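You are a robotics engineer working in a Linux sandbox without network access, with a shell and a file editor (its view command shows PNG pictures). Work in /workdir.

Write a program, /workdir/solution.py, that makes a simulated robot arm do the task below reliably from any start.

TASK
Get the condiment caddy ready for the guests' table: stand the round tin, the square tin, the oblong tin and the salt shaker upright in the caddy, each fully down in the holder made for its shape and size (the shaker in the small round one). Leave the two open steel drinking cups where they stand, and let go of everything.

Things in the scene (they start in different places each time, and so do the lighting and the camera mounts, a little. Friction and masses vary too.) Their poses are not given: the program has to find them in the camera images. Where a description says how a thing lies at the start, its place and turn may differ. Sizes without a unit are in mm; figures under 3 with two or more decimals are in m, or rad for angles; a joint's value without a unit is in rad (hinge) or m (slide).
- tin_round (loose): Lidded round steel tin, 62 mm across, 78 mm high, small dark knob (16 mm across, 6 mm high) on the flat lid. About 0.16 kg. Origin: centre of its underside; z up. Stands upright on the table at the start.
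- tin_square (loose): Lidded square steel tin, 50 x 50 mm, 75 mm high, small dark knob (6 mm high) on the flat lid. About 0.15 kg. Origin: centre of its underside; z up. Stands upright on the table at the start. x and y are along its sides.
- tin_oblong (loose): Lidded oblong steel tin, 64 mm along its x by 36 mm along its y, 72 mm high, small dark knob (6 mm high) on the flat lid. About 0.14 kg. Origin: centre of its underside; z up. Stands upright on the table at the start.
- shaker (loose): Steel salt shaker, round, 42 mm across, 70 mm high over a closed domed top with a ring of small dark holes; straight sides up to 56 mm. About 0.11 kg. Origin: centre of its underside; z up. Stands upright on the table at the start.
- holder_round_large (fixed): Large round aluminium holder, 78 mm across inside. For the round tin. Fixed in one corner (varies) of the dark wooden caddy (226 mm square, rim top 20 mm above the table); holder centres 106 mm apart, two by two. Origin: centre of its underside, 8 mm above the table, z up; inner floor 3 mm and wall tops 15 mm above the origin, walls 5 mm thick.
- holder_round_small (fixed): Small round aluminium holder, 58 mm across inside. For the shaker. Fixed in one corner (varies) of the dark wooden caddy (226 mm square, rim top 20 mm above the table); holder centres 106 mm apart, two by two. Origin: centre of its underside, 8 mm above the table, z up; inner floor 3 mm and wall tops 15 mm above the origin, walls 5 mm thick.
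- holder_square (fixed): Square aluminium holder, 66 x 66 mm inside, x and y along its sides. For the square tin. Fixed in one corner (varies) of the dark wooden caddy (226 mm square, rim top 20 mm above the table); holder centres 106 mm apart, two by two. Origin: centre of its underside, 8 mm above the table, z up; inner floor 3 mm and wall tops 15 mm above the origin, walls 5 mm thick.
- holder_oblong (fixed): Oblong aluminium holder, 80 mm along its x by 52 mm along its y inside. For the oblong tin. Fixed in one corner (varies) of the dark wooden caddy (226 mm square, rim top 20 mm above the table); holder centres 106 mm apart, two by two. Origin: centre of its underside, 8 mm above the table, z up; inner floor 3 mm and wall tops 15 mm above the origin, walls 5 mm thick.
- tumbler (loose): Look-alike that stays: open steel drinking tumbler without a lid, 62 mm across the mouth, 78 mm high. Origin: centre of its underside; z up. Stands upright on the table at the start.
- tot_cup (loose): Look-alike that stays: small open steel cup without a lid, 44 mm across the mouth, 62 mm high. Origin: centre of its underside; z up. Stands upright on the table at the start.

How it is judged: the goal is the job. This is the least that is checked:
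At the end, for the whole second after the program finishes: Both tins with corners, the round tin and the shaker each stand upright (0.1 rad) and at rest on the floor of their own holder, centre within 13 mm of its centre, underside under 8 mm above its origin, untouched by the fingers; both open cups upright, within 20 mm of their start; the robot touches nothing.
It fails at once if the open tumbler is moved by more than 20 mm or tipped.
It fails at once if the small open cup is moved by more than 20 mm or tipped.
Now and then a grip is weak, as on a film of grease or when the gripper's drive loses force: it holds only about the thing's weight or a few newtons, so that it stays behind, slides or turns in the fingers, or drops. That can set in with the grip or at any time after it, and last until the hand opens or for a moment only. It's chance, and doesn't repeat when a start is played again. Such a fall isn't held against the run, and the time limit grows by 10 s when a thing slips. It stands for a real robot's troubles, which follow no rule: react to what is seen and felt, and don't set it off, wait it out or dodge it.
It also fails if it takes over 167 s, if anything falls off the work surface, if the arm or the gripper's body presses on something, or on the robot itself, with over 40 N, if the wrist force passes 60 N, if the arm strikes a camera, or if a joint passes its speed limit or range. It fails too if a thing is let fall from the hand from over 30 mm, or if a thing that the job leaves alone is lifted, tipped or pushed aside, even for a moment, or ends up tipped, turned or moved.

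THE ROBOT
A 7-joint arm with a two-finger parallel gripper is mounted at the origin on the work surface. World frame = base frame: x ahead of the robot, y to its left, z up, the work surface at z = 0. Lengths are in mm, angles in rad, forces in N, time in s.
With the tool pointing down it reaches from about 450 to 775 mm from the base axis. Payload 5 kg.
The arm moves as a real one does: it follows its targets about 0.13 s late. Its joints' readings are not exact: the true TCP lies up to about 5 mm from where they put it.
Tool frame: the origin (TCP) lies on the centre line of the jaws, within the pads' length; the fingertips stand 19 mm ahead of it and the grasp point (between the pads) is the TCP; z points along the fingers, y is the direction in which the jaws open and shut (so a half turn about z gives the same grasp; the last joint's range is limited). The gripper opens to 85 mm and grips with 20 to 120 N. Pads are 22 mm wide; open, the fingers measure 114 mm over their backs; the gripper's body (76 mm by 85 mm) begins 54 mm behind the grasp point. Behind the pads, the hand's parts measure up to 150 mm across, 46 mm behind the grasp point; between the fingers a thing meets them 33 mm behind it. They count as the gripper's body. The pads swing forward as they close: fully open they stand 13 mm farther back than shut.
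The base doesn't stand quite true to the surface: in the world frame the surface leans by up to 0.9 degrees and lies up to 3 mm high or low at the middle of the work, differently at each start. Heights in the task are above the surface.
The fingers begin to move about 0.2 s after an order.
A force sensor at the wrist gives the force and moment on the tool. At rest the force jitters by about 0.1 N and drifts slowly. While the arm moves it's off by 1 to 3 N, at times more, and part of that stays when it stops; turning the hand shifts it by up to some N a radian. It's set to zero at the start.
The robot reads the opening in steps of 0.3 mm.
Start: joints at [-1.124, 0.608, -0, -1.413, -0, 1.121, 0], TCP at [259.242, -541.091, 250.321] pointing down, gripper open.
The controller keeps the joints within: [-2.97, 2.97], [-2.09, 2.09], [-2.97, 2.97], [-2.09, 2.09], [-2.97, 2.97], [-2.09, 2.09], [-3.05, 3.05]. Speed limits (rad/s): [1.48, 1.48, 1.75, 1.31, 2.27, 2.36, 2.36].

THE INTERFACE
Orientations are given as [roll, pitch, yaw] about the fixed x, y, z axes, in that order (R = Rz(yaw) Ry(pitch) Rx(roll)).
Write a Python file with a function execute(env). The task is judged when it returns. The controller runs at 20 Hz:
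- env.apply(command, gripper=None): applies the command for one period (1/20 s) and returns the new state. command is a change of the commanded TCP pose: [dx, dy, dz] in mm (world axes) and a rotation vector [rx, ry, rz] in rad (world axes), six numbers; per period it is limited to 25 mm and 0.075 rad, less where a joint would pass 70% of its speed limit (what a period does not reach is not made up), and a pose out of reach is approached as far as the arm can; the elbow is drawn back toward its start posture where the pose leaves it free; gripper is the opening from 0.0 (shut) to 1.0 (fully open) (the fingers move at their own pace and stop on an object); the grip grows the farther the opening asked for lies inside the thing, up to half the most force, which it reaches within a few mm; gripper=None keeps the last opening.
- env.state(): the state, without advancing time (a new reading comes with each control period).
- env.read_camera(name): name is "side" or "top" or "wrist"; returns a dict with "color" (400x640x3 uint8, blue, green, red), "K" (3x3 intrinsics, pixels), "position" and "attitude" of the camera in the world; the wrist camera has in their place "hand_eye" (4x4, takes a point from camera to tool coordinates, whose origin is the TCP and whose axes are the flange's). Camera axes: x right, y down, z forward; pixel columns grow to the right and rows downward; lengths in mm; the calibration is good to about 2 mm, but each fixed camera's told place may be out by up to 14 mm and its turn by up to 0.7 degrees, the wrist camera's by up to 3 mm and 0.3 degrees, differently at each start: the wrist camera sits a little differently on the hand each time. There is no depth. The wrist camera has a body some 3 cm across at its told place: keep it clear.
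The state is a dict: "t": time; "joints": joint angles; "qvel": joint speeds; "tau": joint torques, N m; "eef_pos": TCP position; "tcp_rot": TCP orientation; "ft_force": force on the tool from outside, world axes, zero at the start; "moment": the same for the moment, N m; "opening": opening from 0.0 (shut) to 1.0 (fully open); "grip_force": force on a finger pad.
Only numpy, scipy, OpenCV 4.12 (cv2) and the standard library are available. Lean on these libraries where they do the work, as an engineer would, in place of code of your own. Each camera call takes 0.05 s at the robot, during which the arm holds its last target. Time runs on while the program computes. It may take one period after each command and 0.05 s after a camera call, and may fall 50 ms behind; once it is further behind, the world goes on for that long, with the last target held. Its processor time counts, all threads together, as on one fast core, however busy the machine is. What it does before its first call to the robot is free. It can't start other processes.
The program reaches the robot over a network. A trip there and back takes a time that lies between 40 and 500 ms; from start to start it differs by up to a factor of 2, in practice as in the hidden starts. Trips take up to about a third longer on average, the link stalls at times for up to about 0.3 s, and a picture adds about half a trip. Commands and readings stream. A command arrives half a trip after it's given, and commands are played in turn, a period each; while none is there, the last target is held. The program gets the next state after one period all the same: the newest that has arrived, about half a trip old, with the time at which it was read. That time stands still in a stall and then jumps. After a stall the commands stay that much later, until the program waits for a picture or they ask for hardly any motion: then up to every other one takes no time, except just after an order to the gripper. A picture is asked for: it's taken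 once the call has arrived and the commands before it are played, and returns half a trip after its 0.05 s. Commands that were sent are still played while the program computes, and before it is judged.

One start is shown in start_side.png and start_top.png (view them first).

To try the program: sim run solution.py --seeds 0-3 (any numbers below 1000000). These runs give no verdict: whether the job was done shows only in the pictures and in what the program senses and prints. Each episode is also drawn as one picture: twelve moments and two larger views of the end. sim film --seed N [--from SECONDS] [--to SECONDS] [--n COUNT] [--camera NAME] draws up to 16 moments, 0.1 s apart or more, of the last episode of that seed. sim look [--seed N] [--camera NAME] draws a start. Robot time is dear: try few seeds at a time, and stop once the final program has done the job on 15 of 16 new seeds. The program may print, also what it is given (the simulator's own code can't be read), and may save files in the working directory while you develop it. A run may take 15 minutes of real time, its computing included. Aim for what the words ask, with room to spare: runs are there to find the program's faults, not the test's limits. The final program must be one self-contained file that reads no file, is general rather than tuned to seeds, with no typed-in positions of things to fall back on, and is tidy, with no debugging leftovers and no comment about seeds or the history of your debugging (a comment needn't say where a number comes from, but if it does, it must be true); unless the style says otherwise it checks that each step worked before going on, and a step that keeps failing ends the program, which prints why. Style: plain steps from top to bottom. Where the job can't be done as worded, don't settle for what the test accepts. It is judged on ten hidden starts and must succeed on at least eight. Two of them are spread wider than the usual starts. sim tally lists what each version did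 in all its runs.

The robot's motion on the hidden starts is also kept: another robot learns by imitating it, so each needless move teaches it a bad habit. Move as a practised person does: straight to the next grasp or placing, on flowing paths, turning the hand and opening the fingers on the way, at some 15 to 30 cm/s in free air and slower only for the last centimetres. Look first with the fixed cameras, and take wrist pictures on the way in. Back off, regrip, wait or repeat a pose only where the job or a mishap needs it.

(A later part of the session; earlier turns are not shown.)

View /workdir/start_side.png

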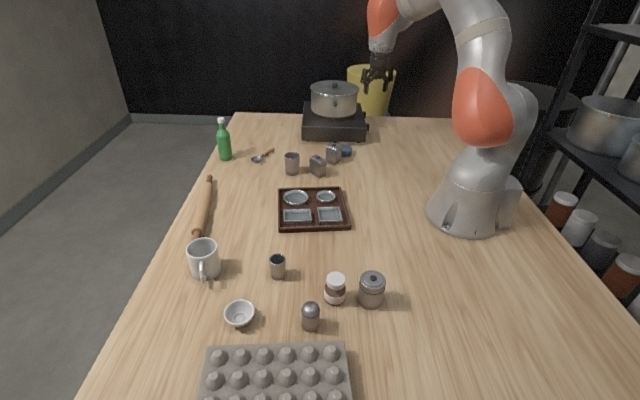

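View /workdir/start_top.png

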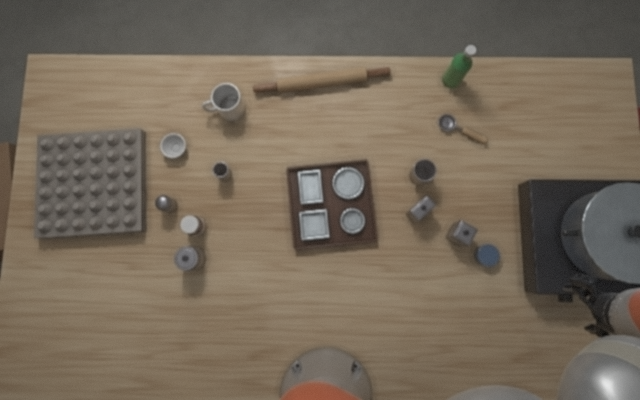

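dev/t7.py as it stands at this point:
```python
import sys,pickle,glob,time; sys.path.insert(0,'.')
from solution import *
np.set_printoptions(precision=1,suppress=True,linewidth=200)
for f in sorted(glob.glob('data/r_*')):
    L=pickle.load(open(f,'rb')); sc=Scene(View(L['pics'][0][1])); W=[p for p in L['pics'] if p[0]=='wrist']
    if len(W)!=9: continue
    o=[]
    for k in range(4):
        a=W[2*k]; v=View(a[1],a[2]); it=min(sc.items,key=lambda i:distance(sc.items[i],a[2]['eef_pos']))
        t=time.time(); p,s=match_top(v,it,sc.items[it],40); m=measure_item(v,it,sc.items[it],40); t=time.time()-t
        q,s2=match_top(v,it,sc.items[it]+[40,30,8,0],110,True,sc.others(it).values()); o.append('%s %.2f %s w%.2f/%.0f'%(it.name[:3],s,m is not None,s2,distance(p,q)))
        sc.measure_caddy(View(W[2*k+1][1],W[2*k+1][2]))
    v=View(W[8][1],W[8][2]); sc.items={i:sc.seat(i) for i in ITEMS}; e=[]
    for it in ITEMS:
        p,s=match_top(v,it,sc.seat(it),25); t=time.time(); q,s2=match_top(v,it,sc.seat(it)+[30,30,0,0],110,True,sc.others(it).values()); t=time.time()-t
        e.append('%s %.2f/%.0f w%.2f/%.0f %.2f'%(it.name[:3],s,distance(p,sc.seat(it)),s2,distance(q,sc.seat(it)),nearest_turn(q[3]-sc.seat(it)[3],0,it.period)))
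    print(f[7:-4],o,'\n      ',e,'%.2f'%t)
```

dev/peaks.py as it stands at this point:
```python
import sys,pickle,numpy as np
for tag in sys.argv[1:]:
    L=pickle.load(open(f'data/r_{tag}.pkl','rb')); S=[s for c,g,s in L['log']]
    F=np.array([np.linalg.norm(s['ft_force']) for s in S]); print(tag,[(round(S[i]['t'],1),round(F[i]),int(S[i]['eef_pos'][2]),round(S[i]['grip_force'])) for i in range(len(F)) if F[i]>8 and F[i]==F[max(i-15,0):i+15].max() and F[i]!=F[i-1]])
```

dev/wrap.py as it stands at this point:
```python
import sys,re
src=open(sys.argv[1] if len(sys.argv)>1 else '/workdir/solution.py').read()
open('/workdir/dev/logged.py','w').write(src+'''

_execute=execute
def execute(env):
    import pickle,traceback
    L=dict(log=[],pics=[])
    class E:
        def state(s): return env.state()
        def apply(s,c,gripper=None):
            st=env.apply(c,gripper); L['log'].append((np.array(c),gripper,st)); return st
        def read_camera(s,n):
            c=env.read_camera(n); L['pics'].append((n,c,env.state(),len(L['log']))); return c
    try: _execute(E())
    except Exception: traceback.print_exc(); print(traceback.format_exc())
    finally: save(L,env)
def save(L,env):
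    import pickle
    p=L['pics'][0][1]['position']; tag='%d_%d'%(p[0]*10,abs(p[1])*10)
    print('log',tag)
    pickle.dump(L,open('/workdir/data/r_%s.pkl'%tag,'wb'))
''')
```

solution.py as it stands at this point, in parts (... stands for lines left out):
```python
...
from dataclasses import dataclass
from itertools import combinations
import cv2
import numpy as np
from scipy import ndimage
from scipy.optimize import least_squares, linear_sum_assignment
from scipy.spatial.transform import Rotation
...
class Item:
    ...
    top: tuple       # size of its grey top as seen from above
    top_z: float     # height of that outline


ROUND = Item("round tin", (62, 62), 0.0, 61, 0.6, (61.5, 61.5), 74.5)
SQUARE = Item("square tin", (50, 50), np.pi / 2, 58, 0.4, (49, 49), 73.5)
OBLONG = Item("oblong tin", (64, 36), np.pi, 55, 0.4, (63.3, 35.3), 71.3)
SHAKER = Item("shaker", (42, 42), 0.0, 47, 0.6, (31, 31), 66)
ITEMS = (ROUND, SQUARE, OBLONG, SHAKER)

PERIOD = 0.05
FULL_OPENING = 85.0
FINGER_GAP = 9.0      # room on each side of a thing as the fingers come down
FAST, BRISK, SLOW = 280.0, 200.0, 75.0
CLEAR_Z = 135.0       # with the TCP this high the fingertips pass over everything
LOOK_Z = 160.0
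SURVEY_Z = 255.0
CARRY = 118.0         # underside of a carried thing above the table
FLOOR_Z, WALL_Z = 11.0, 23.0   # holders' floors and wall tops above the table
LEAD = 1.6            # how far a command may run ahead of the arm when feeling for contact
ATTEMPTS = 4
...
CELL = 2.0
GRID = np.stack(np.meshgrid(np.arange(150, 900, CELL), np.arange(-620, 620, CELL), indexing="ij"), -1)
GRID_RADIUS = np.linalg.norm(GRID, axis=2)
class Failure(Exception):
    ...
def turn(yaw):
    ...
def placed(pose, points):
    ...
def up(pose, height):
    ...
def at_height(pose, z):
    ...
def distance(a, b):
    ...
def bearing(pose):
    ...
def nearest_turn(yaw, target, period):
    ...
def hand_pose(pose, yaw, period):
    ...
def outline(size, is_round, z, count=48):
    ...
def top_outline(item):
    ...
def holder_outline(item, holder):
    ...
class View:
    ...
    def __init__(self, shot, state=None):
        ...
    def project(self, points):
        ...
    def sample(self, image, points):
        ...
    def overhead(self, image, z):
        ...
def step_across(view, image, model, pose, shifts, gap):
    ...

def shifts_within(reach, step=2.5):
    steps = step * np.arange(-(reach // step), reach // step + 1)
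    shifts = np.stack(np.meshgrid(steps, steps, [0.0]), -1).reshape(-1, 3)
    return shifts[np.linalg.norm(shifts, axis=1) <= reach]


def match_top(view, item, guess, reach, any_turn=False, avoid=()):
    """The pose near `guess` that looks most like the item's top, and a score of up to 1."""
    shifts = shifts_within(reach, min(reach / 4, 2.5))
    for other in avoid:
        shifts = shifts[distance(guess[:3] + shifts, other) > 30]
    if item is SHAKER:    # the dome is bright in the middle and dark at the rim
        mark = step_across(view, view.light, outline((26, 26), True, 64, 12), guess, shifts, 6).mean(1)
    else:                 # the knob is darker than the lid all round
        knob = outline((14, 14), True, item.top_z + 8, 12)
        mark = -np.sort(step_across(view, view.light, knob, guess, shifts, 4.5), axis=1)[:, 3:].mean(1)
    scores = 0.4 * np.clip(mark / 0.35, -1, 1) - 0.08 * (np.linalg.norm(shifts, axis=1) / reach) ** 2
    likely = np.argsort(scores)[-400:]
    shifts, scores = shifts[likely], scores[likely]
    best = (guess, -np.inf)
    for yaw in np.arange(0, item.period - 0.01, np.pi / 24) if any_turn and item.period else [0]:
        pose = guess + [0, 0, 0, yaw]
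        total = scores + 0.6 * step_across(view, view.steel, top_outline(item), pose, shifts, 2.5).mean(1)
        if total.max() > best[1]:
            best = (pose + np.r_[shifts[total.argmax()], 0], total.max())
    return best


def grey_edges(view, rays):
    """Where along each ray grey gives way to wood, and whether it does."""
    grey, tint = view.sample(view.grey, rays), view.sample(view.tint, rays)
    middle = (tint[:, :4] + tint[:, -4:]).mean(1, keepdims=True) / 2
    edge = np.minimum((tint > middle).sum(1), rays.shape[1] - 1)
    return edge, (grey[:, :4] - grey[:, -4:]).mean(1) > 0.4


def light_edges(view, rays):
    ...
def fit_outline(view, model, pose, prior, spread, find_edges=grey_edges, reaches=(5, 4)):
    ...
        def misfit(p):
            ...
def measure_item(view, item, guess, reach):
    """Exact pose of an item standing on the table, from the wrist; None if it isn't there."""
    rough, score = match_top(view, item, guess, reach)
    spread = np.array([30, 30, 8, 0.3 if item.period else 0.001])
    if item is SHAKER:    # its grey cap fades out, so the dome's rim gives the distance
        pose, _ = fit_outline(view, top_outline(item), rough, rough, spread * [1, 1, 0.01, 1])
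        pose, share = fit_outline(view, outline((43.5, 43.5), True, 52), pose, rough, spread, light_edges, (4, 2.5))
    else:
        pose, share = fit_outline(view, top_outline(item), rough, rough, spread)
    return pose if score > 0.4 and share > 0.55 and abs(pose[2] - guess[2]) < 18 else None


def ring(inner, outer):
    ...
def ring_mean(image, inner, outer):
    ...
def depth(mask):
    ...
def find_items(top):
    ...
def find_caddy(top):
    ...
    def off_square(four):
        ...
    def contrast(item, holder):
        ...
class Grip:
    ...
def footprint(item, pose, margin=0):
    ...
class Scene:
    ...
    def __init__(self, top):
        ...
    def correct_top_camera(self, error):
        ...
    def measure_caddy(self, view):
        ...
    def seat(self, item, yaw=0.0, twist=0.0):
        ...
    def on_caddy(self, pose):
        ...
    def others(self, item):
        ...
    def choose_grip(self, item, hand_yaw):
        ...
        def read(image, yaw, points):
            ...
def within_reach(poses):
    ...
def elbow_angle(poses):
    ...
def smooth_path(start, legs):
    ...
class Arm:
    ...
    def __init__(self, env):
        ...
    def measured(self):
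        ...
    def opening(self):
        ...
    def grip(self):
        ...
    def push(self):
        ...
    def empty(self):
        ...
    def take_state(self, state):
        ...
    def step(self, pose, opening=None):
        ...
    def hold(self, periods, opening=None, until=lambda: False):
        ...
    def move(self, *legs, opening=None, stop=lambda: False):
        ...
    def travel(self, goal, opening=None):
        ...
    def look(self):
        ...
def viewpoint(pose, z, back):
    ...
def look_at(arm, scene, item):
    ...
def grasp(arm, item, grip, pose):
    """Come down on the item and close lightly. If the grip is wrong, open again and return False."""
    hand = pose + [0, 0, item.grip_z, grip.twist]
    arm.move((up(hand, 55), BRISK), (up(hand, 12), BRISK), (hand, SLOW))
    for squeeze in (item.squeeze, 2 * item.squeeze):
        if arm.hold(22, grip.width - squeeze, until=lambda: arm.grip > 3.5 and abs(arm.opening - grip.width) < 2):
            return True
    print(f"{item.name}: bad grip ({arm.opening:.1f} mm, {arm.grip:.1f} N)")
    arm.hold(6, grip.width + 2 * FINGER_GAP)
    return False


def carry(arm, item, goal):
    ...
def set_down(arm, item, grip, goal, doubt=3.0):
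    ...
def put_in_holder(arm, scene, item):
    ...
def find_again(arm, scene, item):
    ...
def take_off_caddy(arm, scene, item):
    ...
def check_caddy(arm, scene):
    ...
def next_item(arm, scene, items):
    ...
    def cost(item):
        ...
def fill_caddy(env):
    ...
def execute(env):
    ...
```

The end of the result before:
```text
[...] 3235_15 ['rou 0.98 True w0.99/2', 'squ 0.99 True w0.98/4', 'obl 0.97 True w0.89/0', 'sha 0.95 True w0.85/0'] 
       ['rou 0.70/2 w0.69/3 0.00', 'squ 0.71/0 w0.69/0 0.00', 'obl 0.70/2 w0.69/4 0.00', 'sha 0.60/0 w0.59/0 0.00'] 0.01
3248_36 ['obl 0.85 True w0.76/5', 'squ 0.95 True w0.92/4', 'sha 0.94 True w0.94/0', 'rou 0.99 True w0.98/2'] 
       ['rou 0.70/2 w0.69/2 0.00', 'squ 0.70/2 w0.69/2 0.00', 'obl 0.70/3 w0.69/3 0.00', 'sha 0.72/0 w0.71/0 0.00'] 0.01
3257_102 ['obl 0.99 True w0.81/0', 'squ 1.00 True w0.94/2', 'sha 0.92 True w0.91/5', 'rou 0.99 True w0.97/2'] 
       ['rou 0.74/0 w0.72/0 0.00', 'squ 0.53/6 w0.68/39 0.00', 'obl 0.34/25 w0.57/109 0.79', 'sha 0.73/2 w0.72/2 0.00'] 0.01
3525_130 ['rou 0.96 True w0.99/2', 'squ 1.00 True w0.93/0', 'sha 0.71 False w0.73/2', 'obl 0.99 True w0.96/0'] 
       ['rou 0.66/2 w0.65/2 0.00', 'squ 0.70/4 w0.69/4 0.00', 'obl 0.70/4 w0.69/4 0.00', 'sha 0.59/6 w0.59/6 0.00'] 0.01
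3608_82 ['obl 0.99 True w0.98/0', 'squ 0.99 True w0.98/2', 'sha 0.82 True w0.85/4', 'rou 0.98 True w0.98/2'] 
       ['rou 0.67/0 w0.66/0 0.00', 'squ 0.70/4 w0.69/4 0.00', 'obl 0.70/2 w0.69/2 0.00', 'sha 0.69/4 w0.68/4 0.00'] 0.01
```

```bash
cd /workdir; cat > dev/t8.py <<'E'
import sys,pickle,glob,time; sys.path.insert(0,'.')
from solution import *
np.set_printoptions(precision=1,suppress=True,linewidth=200); T=[]
for f in sorted(glob.glob('data/r_*')):
    L=pickle.load(open(f,'rb')); sc=Scene(View(L['pics'][0][1])); W=[p for p in L['pics'] if p[0]=='wrist']
    for a in W:
        if distance(sc.items[SHAKER],a[2]['eef_pos'])>45 or a[2]['grip_force']>1: continue
        view=View(a[1],a[2]); item=SHAKER; rough,s=match_top(view,item,sc.items[item],40); spread = np.array([30, 30, 8, 0.001]); m=outline((43.5, 43.5), True, 52)
        p1, s1 = fit_outline(view, top_outline(item), rough, rough, spread * [1, 1, 0.01, 1])
        p2, s2 = fit_outline(view, m, p1, rough, spread, light_edges, (4, 2.5))
        print(f,'%.2f'%s,p1-rough,'%.2f'%s1,p2-p1,'%.2f'%s2)
        im=cv2.resize(a[1]['color'],None,fx=3,fy=3,interpolation=cv2.INTER_CUBIC); uv=view.project(placed(p2,m[0]))*3+1
        for u in uv: cv2.circle(im,tuple(u.astype(int)),1,(0,0,255),-1)
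        T.append(cv2.getRectSubPix(im,(280,280),tuple(uv.mean(0))))
T+=[T[0]*0]*(-len(T)%6)
cv2.imwrite('m5.png',np.vstack([np.hstack(T[i:i+6]) for i in range(0,len(T),6)]))
E
python3 dev/t8.py
```

View /workdir/m5.png

```text
data/r_2969_183.pkl 0.93 [0.6 1.7 0.  0. ] 0.73 [-1.  -0.4  1.2 -0. ] 1.00
data/r_3231_12.pkl 0.98 [-1.5 -0.   0.   0. ] 0.98 [-0.5  0.1  1.4 -0. ] 0.94
data/r_3235_15.pkl 0.98 [-0.7  0.1  0.   0. ] 1.00 [ 0.9  1.   4.2 -0. ] 1.00
data/r_3248_36.pkl 0.94 [-0.2 -0.2  0.   0. ] 0.71 [ 0.6 -0.2  3.6 -0. ] 0.71
data/r_3251_105.pkl 0.85 [-1.2 -0.5  0.   0. ] 0.69 [ 1.1  0.3  3.5 -0. ] 1.00
data/r_3257_102.pkl 0.95 [-0.6 -1.1  0.   0. ] 0.85 [-0.7 -0.3  3.7 -0. ] 0.96
data/r_3525_130.pkl 0.70 [-0.9  0.3  0.   0. ] 0.56 [-0.3  0.6  1.5 -0. ] 0.35
data/r_3608_82.pkl 0.77 [ 0.  -1.8  0.   0. ] 0.35 [ 2.6  2.8  7.1 -0. ] 1.00
```

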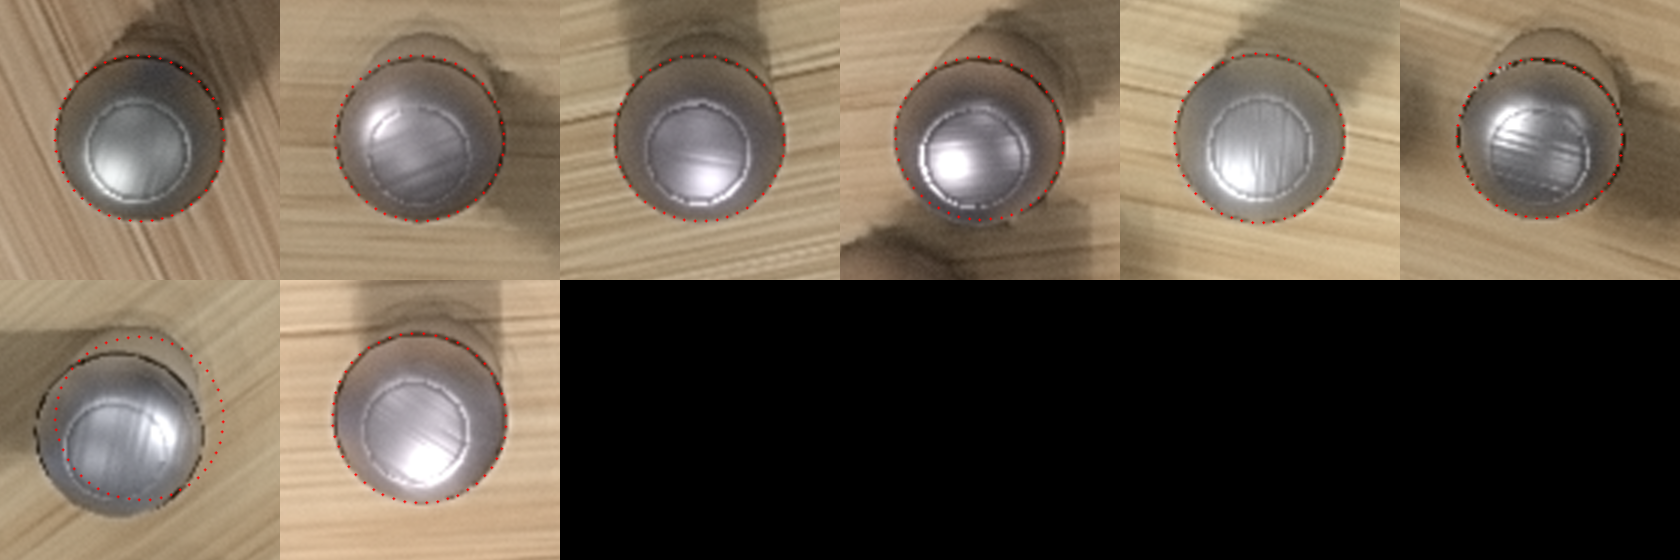

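```bash
cd /workdir; python3 - <<'E'
s=open('solution.py').read()
a=s.index("    if item is SHAKER:    # its grey cap fades"); b=s.index("    else:\n        pose, share = fit_outline(view, top_outline")
s=s[:a]+'''    if item is SHAKER:    # its grey cap fades out, so the sharp rim of the dome is fitted instead
        rim, shifts = outline((43.5, 43.5), True, 52), shifts_within(8, 1.0)
        best = np.minimum(abs(step_across(view, view.light, rim, rough, shifts, 1.0)), 0.25).mean(1).argmax()
        pose, share = fit_outline(view, rim, rough + np.r_[shifts[best], 0], rough, spread, light_edges, (2.5, 2))
'''+s[b:]
s=s.replace('''        mark = step_across(view, view.light, outline((26''','''        gap = 4
        mark = step_across(view, view.light, outline((26''').replace('''        knob = outline((14''','''        gap = 2.5
        knob = outline((14''').replace("top_outline(item), pose, shifts, 2.5)","top_outline(item), pose, shifts, gap)").replace("(31, 31), 66)","(33, 33), 65)")
open('solution.py','w').write(s)
s=open('dev/t8.py').read()
a=s.index("        p1, s1"); b=s.index("        im=")
s=s[:a]+"        p2=measure_item(view,item,sc.items[item],40); print(f,'%.2f'%s,p2-rough)\n"+s[b:]
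open('dev/t8.py','w').write(s)
E
python3 dev/t8.py; python3 dev/t7.py | grep -o "sha[^']*" | paste - -
cat > dev/wrap.py <<'E'
import sys
src=open('/workdir/solution.py').read()
extra=open(sys.argv[1]).read() if len(sys.argv)>1 else ''
open('/workdir/dev/logged.py','w').write(src+'\n'+extra+'''
_execute=execute; _sd=set_down; _la=look_at
def look_at(arm,scene,item):
    r=_la(arm,scene,item); print('%.1f'%arm.state['t'],item.name,'twist %.1f room %.0f'%(r[0].twist,r[0].room),'lag %.1f'%np.linalg.norm(arm.measured[:3]-arm.pose[:3])); return r
def set_down(arm,item,grip,goal,**k):
    r=_sd(arm,item,grip,goal,**k); print('     down %.1f grip %.0f'%(arm.pose[2]-goal[2]-item.grip_z,arm.grip)); return r
def execute(env):
    import pickle,traceback
    L=dict(log=[],pics=[])
    class E:
        def state(s): return env.state()
        def apply(s,c,gripper=None):
            st=env.apply(c,gripper); L['log'].append((np.array(c),gripper,st)); return st
        def read_camera(s,n):
            c=env.read_camera(n); L['pics'].append((n,c,env.state(),len(L['log']))); return c
    try: _execute(E())
    except Exception: print(traceback.format_exc())
    finally:
        p=L['pics'][0][1]['position']; tag='%d_%d'%(p[0]*10,abs(p[1])*10); print('log',tag)
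        pickle.dump(L,open('/workdir/data/r_%s.pkl'%tag,'wb'))
''')
E
cat > dev/f1.py <<'E'
# faults: 1st grasp stays behind; 2nd is held 16 mm too high up (as after a slide); 3rd is left perched on its holder's wall; 4th left on the table mid-way
_grasp=grasp; _carry=carry; _set=set_down; N=dict(g=0); SEEN=[]
def grasp(arm,item,grip,pose):
    N['fault']=None
    if item not in SEEN: SEEN.append(item); N['fault']=len(SEEN); print('   FAULT',N['fault'])
    N['w']=grip.width; N['z']=pose[2]
    return _grasp(arm,item,grip,up(pose,16) if N['fault']==2 else pose)
def carry(arm,item,goal):
    if N['fault']==1: arm.hold(3,N['w']+2)
    if N['fault']==4:
        mid=np.r_[arm.pose[:2]+[-0,0],arm.pose[2:]]; mid[3]+=.6; z=arm.pose[2]
        arm.move((up(arm.pose,20),100),(up(mid,20),100),(up(mid,3),60)); arm.hold(8,N['w']+4); arm.move((up(mid,118),200),(up(mid,118)+[30,-np.sign(mid[1])*50,0,0],200))
    return _carry(arm,item,goal)
def set_down(arm,item,grip,goal,**k):
    if N['fault']==3:
        N['fault']=None; h=up(goal,item.grip_z+17)+[12,8,0,0]
        arm.move((up(h,70),200),(h,100)); arm.hold(10,grip.width+14); arm.move((up(h,70),150))
    return _set(arm,item,grip,goal,**k)
E
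python3 dev/wrap.py dev/f1.py; sim run dev/logged.py --seeds 9-11
```

```text
data/r_2969_183.pkl 0.99 [2.1 1.2 1.4 0. ]
data/r_3231_12.pkl 1.00 [-1.9  0.1  2.1 -0. ]
data/r_3235_15.pkl 0.99 [0.1 1.  3.9 0. ]
data/r_3248_36.pkl 0.99 [ 0.5 -0.5  5.   0. ]
data/r_3251_105.pkl 0.98 [-0.3 -0.2  3.4  0. ]
data/r_3257_102.pkl 0.99 [-1.5 -1.4  3.6 -0. ]
data/r_3525_130.pkl 0.94 [-1.3  2.2  3.5  0. ]
data/r_3608_82.pkl 0.98 [ 0.   0.9  7.1 -0. ]
sha 0.98 True w0.94/2	sha 0.69/6 w0.69/6 0.00
sha 0.99 True w0.98/4	sha 0.67/4 w0.66/4 0.00
sha 1.00 True w0.90/2	sha 0.66/2 w0.65/2 0.00
sha 1.00 True w0.98/4	sha 0.68/4 w0.66/4 0.00
sha 0.98 True w0.96/2	sha 0.87/4 w0.86/4 0.00
sha 0.97 True w0.97/4	sha 0.64/6 w0.63/6 0.00
sha 0.98 True w0.98/0	sha 0.74/6 w0.72/6 0.00
seed 9: ran (89.05 s, 0.28 s of it while the program computed)
  peaks (forces smoothed over 0.04 s; joint_speed as a share of its limit): {'wrist_N': 21.84, 'joint_speed': 0.57}
  printed:
    2.8 shaker twist 0.0 room 16 lag 0.1
       FAULT 1
    shaker: slipped out of the fingers
    8.0 shaker twist 0.0 room 27 lag 0.1
         down -1.3 grip 9
    17.5 round tin twist 0.0 room 66 lag 0.2
       FAULT 2
    round tin: stopped 12 mm above its place
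         down 4.6 grip 8
    26.0 round tin twist 0.0 room 35 lag 0.3
         down 9.5 grip 6
    34.1 round tin twist 0.0 room 64 lag 0.1
         down -0.4 grip 9
    43.4 oblong tin twist 0.0 room 69 lag 0.0
       FAULT 3
    oblong tin: slipped out 66 mm above its place
         down 65.9 grip 0
    53.0 oblong tin twist 0.0 room 68 lag 0.1
         down 11.1 grip 8
    60.4 oblong tin twist 0.0 room 68 lag 0.1
         down -1.3 grip 10
    70.7 square tin twist 0.0 room 2 lag 0.0
       FAULT 4
    square tin: slipped out of the fingers
    78.2 square tin twist 0.0 room 34 lag 0.0
         down -0.8 grip 10
    All four stand in their holders.
    log 3420_171
seed 10: ran (98.71 s, 0.3 s of it while the program computed)
  peaks (forces smoothed over 0.04 s; joint_speed as a share of its limit): {'wrist_N': 31.31, 'joint_speed': 0.58}
  printed:
    2.3 round tin twist 0.0 room 44 lag 0.1
       FAULT 1
    round tin: slipped out of the fingers
    7.4 round tin twist 0.0 room 45 lag 0.1
         down -3.8 grip 8
    17.8 square tin twist 0.0 room 48 lag 0.1
       FAULT 2
    square tin: stopped 16 mm above its place
         down 4.6 grip 12
    26.1 square tin twist 0.0 room 77 lag 0.4
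         down 7.4 grip 6
    35.0 square tin twist 0.0 room 46 lag 0.1
         down 2.1 grip 13
    43.5 oblong tin twist 1.6 room 32 lag 0.1
       FAULT 3
    oblong tin: slipped out 58 mm above its place
         down 57.8 grip 0
    54.4 oblong tin twist 0.0 room 37 lag 0.2
    oblong tin: bad grip (38.4 mm, 52.4 N)
    60.8 oblong tin twist 0.0 room 34 lag 0.2
         down 9.6 grip 28
    70.2 oblong tin twist 1.6 room 24 lag 0.1
         down 0.7 grip 7
    80.2 shaker twist 0.0 room 41 lag 0.2
       FAULT 4
    shaker: slipped out of the fingers
    87.7 shaker twist 0.0 room 33 lag 0.2
         down -1.4 grip 9
    All four stand in their holders.
    log 3642_143
seed 11: ran (42.68 s, 0.25 s of it while the program computed)
  peaks (forces smoothed over 0.04 s; joint_speed as a share of its limit): {'wrist_N': 14.6, 'joint_speed': 0.43}
  printed:
    2.3 square tin twist 0.0 room 26 lag 0.1
       FAULT 1
    square tin: slipped out of the fingers
    7.4 square tin twist 0.0 room 22 lag 0.1
         down -1.0 grip 8
    16.9 shaker twist 0.0 room 40 lag 0.2
       FAULT 2
    shaker: stopped 12 mm above its place
         down 4.6 grip 9
    24.8 shaker twist 0.0 room 89 lag 0.2
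    shaker: bad grip (40.8 mm, 0.0 N)
    31.2 shaker twist 0.0 room 92 lag 0.1
    shaker: bad grip (40.8 mm, 0.0 N)
    37.7 shaker twist 0.0 room 91 lag 0.2
    shaker: bad grip (40.8 mm, 0.0 N)
    Stopped: the shaker could not be seated in 4 tries.
    log 3102_45
seed 9 drawn, picture: /workdir/pics/film_38_9.png
seed 10 drawn, picture: /workdir/pics/film_38_10.png
seed 11 drawn, picture: /workdir/pics/film_38_11.png
3 run
```

```bash
cd /workdir; python3 dev/peaks.py 3420_171 3642_143 3102_45; sim tally | tail -2; python3 -c "
import pickle,cv2,numpy as np
I=[]
for t,a,b in (('3102_45',4,10),('3642_143',9,15)):
  L=pickle.load(open(f'data/r_{t}.pkl','rb')); I+=[p[1]['color'] for p in L['pics'] if p[0]=='wrist'][a:b]
cv2.imwrite('m1.png',np.vstack([np.hstack(I[i:i+3]) for i in range(0,12,3)]))"
```

View /workdir/m1.png

```text
3420_171 [(15.3, 19, 59, 9), (23.2, 17, 80, 8), (32.7, 14, 71, 6), (41.2, 19, 75, 8), (59.1, 14, 67, 8), (67.4, 23, 69, 10), (85.8, 21, 72, 10)]
3642_143 [(15.6, 16, 74, 8), (23.4, 24, 77, 13), (33.5, 11, 67, 6), (41.4, 26, 74, 13), (56.0, 22, 78, 52), (57.9, 21, 78, 52), (62.4, 14, 78, 26), (67.7, 33, 67, 28), (77.2, 13, 69, 7), (95.4, 17, 61, 9)]
3102_45 [(14.8, 15, 69, 8), (21.8, 15, 63, 8)]
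version 8, dev/logged.py: 3 runs, on seeds 9-11; peak wrist force 31 N, highest fall 8 mm, largest shift of a thing to be left alone 0 mm
The program as it stands hasn't run.
```

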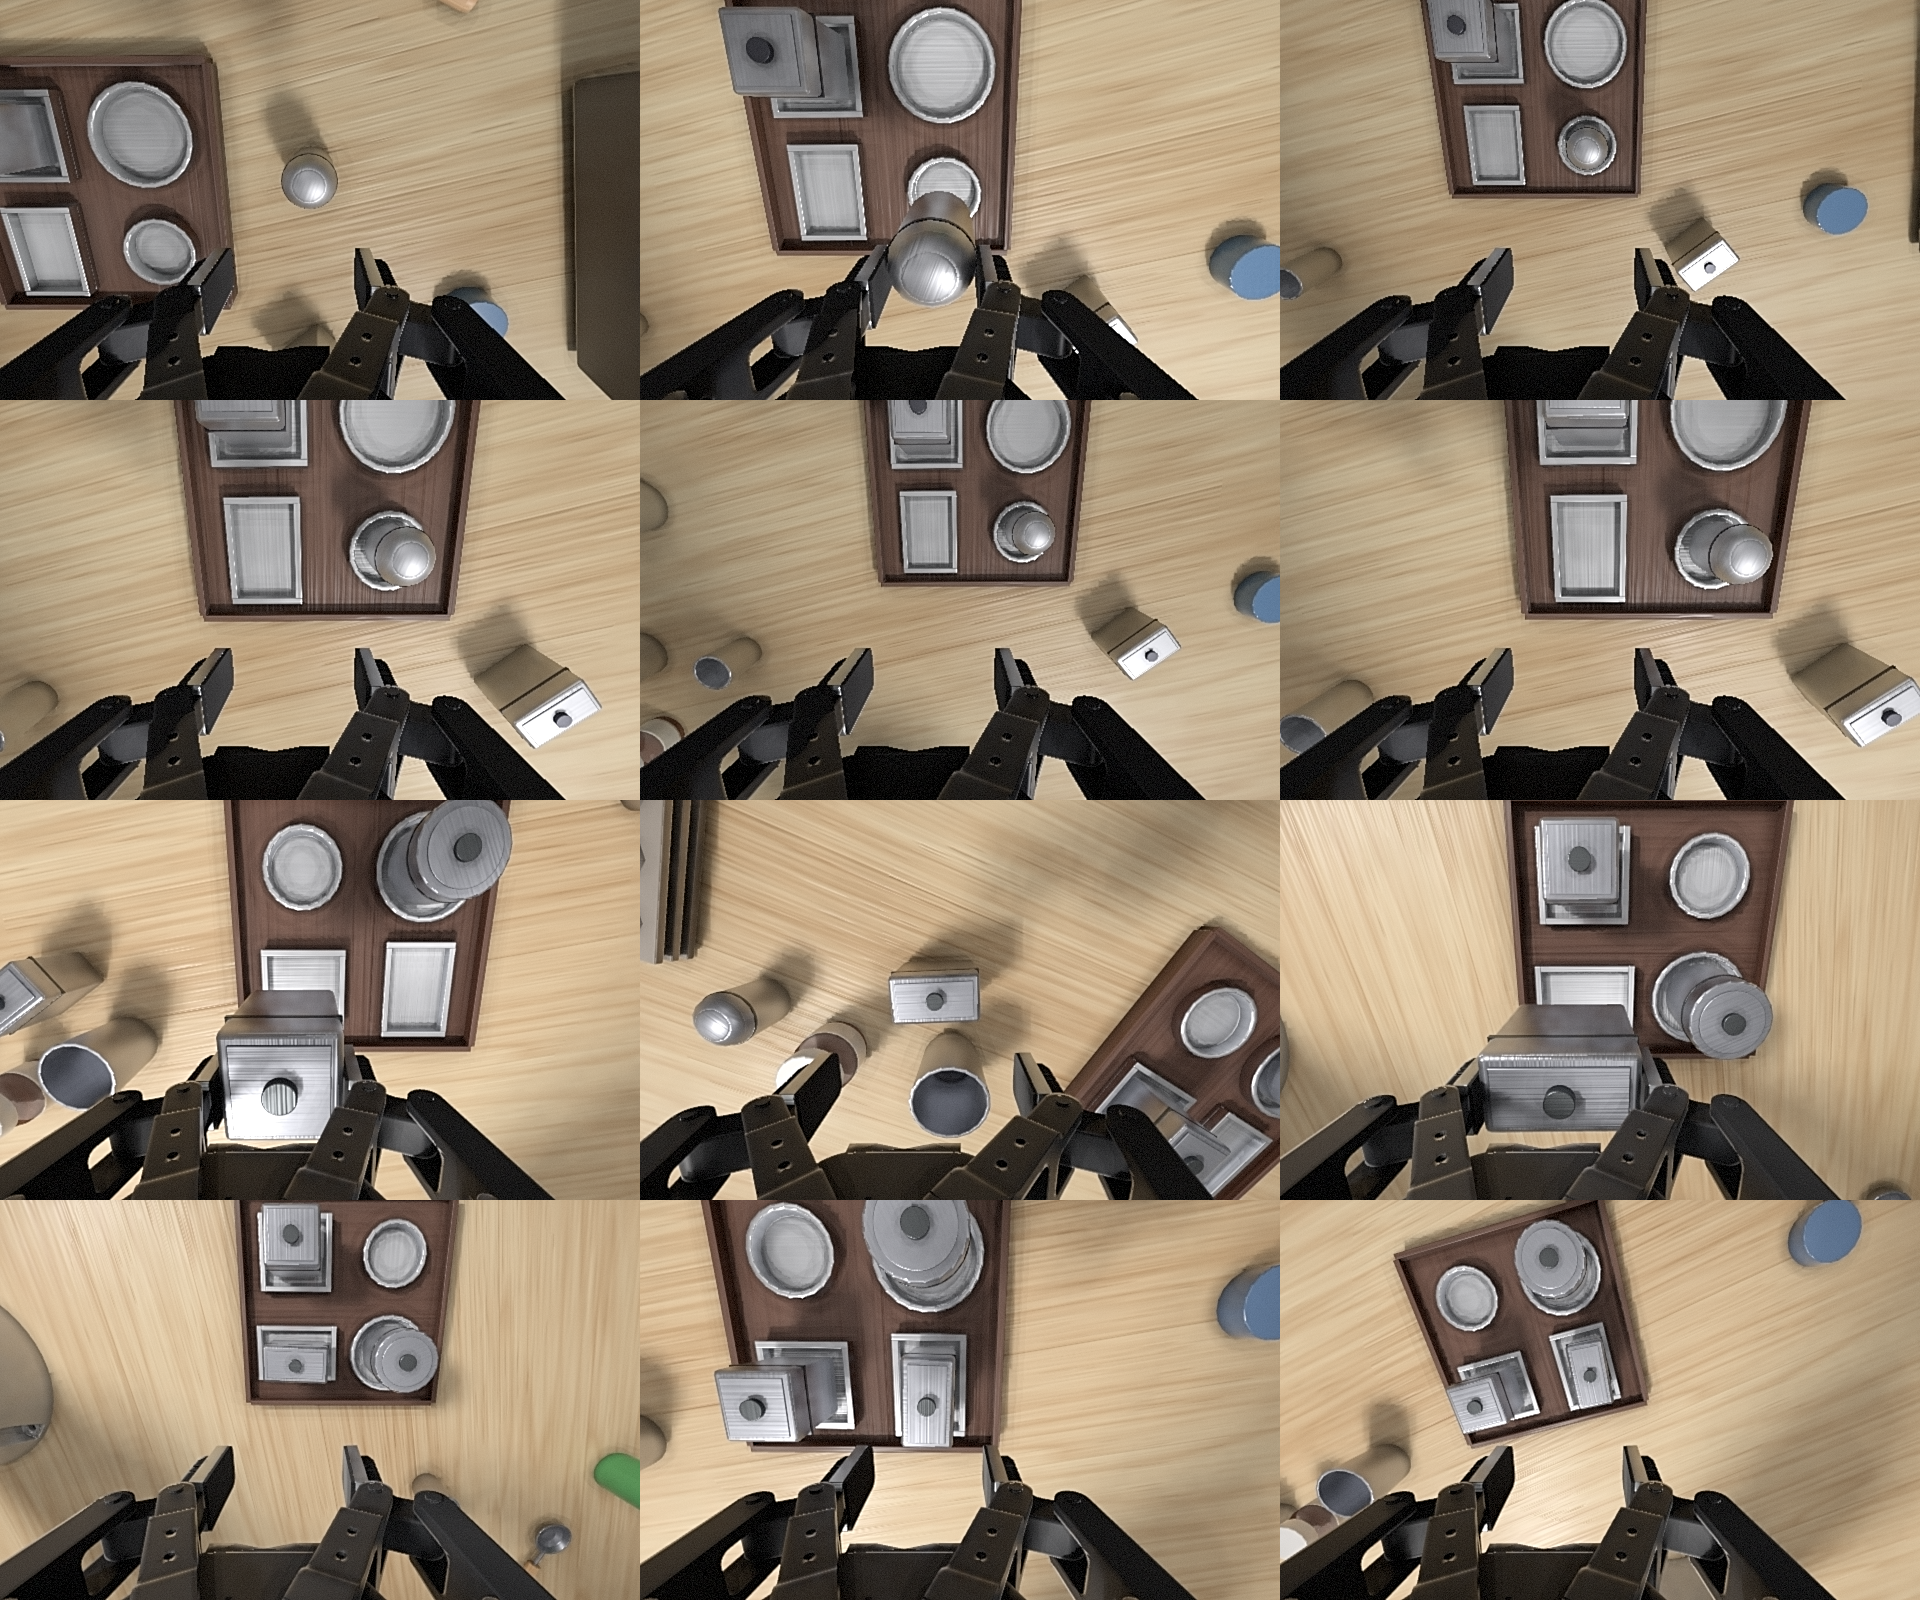

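```bash
cd /workdir; python3 - <<'E'
s=open('solution.py').read()
a=s.index("def match_top"); b=s.index("def grey_edges")
s=s[:a]+'''def all_round(steps):
    """Mean over an outline without its best quarter: high only if the step is there all round."""
    return np.sort(steps, axis=1)[:, :steps.shape[1] * 3 // 4].mean(1)


def rim_contrast(view, pose, shifts, gap):
    return np.minimum(abs(step_across(view, view.light, outline(*SHAKER_RIM), pose, shifts, gap)) / 0.25, 1).mean(1)


def match_top(view, item, guess, reach, any_turn=False, avoid=()):
    """The pose near `guess` that looks most like the item's top, and a score of up to 1."""
    shifts = shifts_within(reach, min(reach / 4, 2.5))
    for other in avoid:
        shifts = shifts[distance(guess[:3] + shifts, other) > 30]
    if item is SHAKER:    # the dome is bright in the middle and dark toward its sharp rim
        dome = all_round(step_across(view, view.light, outline((26, 26), True, 64, 12), guess, shifts, 6))
        mark, gap = np.clip(dome / 0.2, -1, 1) * rim_contrast(view, guess, shifts, 2), 4
    else:                 # the knob is darker than the lid
        knob = all_round(-step_across(view, view.light, outline((14, 14), True, item.top_z + 8, 12), guess, shifts, 4.5))
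        mark, gap = np.clip(knob / 0.25, -1, 1), 2.5
    scores = 0.4 * mark - 0.08 * (np.linalg.norm(shifts, axis=1) / reach) ** 2
    likely = np.argsort(scores)[-400:]
    shifts, scores = shifts[likely], scores[likely]
    best = (guess, -np.inf)
    for yaw in np.arange(0, item.period - 0.01, np.pi / 24) if any_turn and item.period else [0]:
        pose = guess + [0, 0, 0, yaw]
        total = scores + 0.6 * step_across(view, view.steel, top_outline(item), pose, shifts, gap).mean(1)
        if total.max() > best[1]:
            best = (pose + np.r_[shifts[total.argmax()], 0], total.max())
    return best


'''+s[b:]
a=s.index("        rim, shifts = outline((43.5"); b=s.index("    else:\n        pose, share = fit_outline(view, top_outline")
s=s[:a]+'''        shifts = shifts_within(8, 1.0)
        start = rough + np.r_[shifts[rim_contrast(view, rough, shifts, 1).argmax()], 0]
        pose, share = fit_outline(view, outline(*SHAKER_RIM), start, rough, spread, light_edges, (2.5, 2))
'''+s[b:]
s=s.replace("ITEMS = (ROUND, SQUARE, OBLONG, SHAKER)\n","ITEMS = (ROUND, SQUARE, OBLONG, SHAKER)\nSHAKER_RIM = ((43.5, 43.5), True, 52)    # outline of its dome as seen from above\n")
s=s.replace("abs(arm.opening - grip.width) < 2","abs(arm.opening - grip.width) < 4")
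open('solution.py','w').write(s)
E
python3 dev/t2.py | sed 's/np.float..//g' | grep -v '^  '; python3 dev/t7.py
cat > dev/t9.py <<'E'
import sys,pickle,glob,time; sys.path.insert(0,'.')
from solution import *
np.set_printoptions(precision=2,suppress=True,linewidth=200)
L=pickle.load(open('data/r_3102_45.pkl','rb')); sc=Scene(View(L['pics'][0][1])); W=[p for p in L['pics'] if p[0]=='wrist']; sc.measure_caddy(View(W[3][1],W[3][2])); sc.items[SQUARE]=sc.seat(SQUARE)
for k in (6,7,8,9,10):
    p,s=match_top(View(W[k][1],W[k][2]),SHAKER,np.r_[sc.seat(SHAKER)[:2]+[0,30],sc.caddy[2]+8,0],110,True,sc.others(SHAKER).values()); print(p-sc.seat(SHAKER),s)
for f in sorted(glob.glob('data/r_*')):
    L=pickle.load(open(f,'rb')); W=[p for p in L['pics'] if p[0]=='wrist']; o=[]
    for w in W:
        st=w[2]
        if st['grip_force']<1: continue
        op=st['opening']*85; it=min(ITEMS,key=lambda i:abs(i.size[1]-op)); tw=0
        if op>63: it=OBLONG; tw=np.pi/2
        v=View(w[1],st); base=np.r_[st['eef_pos']-[0,0,it.grip_z],st['tcp_rot'][2]-tw]
        r=[match_top(v,it,up(base,-d),3)[1] for d in range(-4,33,4)]
        o.append('%s %d %.2f/%.2f'%(it.name[:3],4*np.argmax(r)-4,max(r),max(r[:3])))
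    print(f[7:-4],o)
E
python3 dev/t9.py
```

```text
p9 [  0.54   0.46   0.71   0.17   0.68   0.13  30.8    0.19 502.35 693.27]
100 [  0.37   0.42   0.65   0.16   0.86   0.29  14.39   0.18 561.21 702.2 ]
103 [  0.47   0.36   0.64   0.17   1.05   0.53  14.     0.18 497.65 724.3 ]
121 [  0.45   0.42   0.64   0.09   0.93   0.32  20.38   0.18 523.29 635.83]
122 [  0.46   0.49   0.7    0.13   1.07   0.41  22.     0.18 474.81 695.46]
140 [  0.51   0.42   0.73   0.14   0.99   0.45  18.39   0.18 473.99 648.28]
202 [  0.49   0.47   0.57   0.06   0.89   0.36   8.4    0.19 522.27 629.09]
203 [  0.49   0.37   0.74   0.25   0.71   0.16  44.36   0.19 533.24 673.28]
212 [  0.34   0.3    0.74   0.12   0.91   0.34  18.39   0.18 571.79 634.28]
214 [  0.43   0.38   0.63   0.1    0.89   0.31  14.     0.18 518.54 667.81]
217 [  0.5    0.39   0.59   0.05   1.08   0.49  12.79   0.2  488.25 692.3 ]
holder score,margin | tin score,margin | shaker score,margin | room,time,rmin,rmax
[  0.34   0.22   0.57   0.05   0.68   0.13   2.     0.17 398.65 599.81]
[  0.49   0.43   0.79   0.26   0.94   0.4   19.38   0.19 502.99 678.72]
[  0.63   0.56   0.86   0.49   1.2    0.64  59.12   0.22 655.14 748.41]
2969_183 ['squ 0.99 True w0.90/2', 'sha 0.91 True w0.89/0', 'rou 0.95 True w0.98/4', 'obl 0.98 True w0.95/2'] 
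       ['rou 0.73/4 w0.72/4 0.00', 'squ 0.70/2 w0.69/2 0.00', 'obl 0.70/0 w0.69/0 0.00', 'sha 0.60/2 w0.59/2 0.00'] 0.03
3231_12 ['squ 0.99 True w0.91/2', 'obl 0.94 True w0.86/2', 'rou 1.00 True w0.96/2', 'sha 0.90 True w0.87/2'] 
       ['rou 0.66/2 w0.64/2 0.00', 'squ 0.72/2 w0.71/2 0.00', 'obl 0.70/2 w0.69/2 0.00', 'sha 0.55/2 w0.53/2 0.00'] 0.03
3235_15 ['rou 0.98 True w0.99/2', 'squ 0.99 True w0.98/4', 'obl 0.97 True w0.89/0', 'sha 0.94 True w0.89/2'] 
       ['rou 0.70/2 w0.69/3 0.00', 'squ 0.71/0 w0.69/0 0.00', 'obl 0.70/2 w0.69/4 0.00', 'sha 0.53/0 w0.52/0 0.00'] 0.02
3248_36 ['obl 0.85 True w0.76/5', 'squ 0.95 True w0.92/4', 'sha 0.87 True w0.88/4', 'rou 0.99 True w0.98/2'] 
       ['rou 0.70/2 w0.69/2 0.00', 'squ 0.70/2 w0.69/2 0.00', 'obl 0.70/3 w0.69/3 0.00', 'sha 0.63/2 w0.62/2 0.00'] 0.03
3257_102 ['obl 0.99 True w0.81/0', 'squ 1.00 True w0.94/2', 'sha 0.89 True w0.77/2', 'rou 0.99 True w0.97/2'] 
       ['rou 0.74/0 w0.72/0 0.00', 'squ 0.57/7 w0.74/39 0.00', 'obl 0.35/13 w0.57/123 -0.13', 'sha 0.73/4 w0.72/4 0.00'] 0.03
3525_130 ['rou 0.96 True w0.99/2', 'squ 1.00 True w0.93/0', 'sha 0.74 True w0.76/2', 'obl 0.99 True w0.96/0'] 
       ['rou 0.66/2 w0.65/2 0.00', 'squ 0.70/4 w0.69/4 0.00', 'obl 0.70/4 w0.69/4 0.00', 'sha 0.55/6 w0.54/6 0.00'] 0.03
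3608_82 ['obl 0.99 True w0.98/0', 'squ 0.99 True w0.98/2', 'sha 0.88 True w0.88/2', 'rou 0.98 True w0.98/2'] 
       ['rou 0.67/0 w0.66/0 0.00', 'squ 0.70/4 w0.69/4 0.00', 'obl 0.70/2 w0.69/2 0.00', 'sha 0.64/4 w0.63/4 0.00'] 0.03
[-7.5  2.5 -3.   0. ] 0.5117457484903414
[-2.5 -5.  -3.   0. ] 0.663213678746184
[-2.5 -5.  -3.   0. ] 0.5510820384311281
[-2.5 -5.  -3.   0. ] 0.7274733270692431
[-2.5 -7.5 -3.   0. ] 0.6448430248626993
2969_183 ['squ 0 0.84/0.84', 'sha 4 0.45/0.45', 'rou 0 0.56/0.56', 'obl -4 0.47/0.47']
3102_45 ['squ 0 0.84/0.84', 'sha 20 0.76/0.31']
3231_12 ['squ 0 0.63/0.63', 'obl 0 0.48/0.48', 'rou -4 0.69/0.69', 'sha 8 0.65/0.64']
3235_15 ['rou 0 0.75/0.75', 'squ -4 0.63/0.63', 'obl 4 0.78/0.78', 'sha 4 0.74/0.74']
3248_36 ['obl 12 0.66/0.62', 'squ 4 0.81/0.81', 'sha -4 0.77/0.77', 'rou 4 0.69/0.69']
3251_105 ['squ -4 0.66/0.66', 'obl -4 0.48/0.48', 'sha 4 0.35/0.35']
3257_102 ['obl 0 0.77/0.77', 'squ -4 0.80/0.80', 'sha 0 0.75/0.75', 'rou -4 0.76/0.76']
3420_171 ['sha 0 0.71/0.71', 'rou 16 0.72/0.34', 'rou 0 0.60/0.60', 'obl 8 0.74/0.73', 'obl 8 0.77/0.76', 'squ 0 0.68/0.68']
3525_130 ['rou 0 0.73/0.73', 'squ 0 0.53/0.53', 'sha 4 0.72/0.72', 'obl 0 0.47/0.47']
3608_82 ['obl 0 0.80/0.80', 'squ 0 0.70/0.70', 'sha 0 0.77/0.77', 'rou 0 0.83/0.83']
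3642_143 ['rou 0 0.87/0.87', 'squ 16 0.67/-0.07', 'squ 8 0.49/0.44', 'obl 0 0.65/0.65', 'obl 0 0.64/0.64', 'sha 8 0.63/0.62']
```

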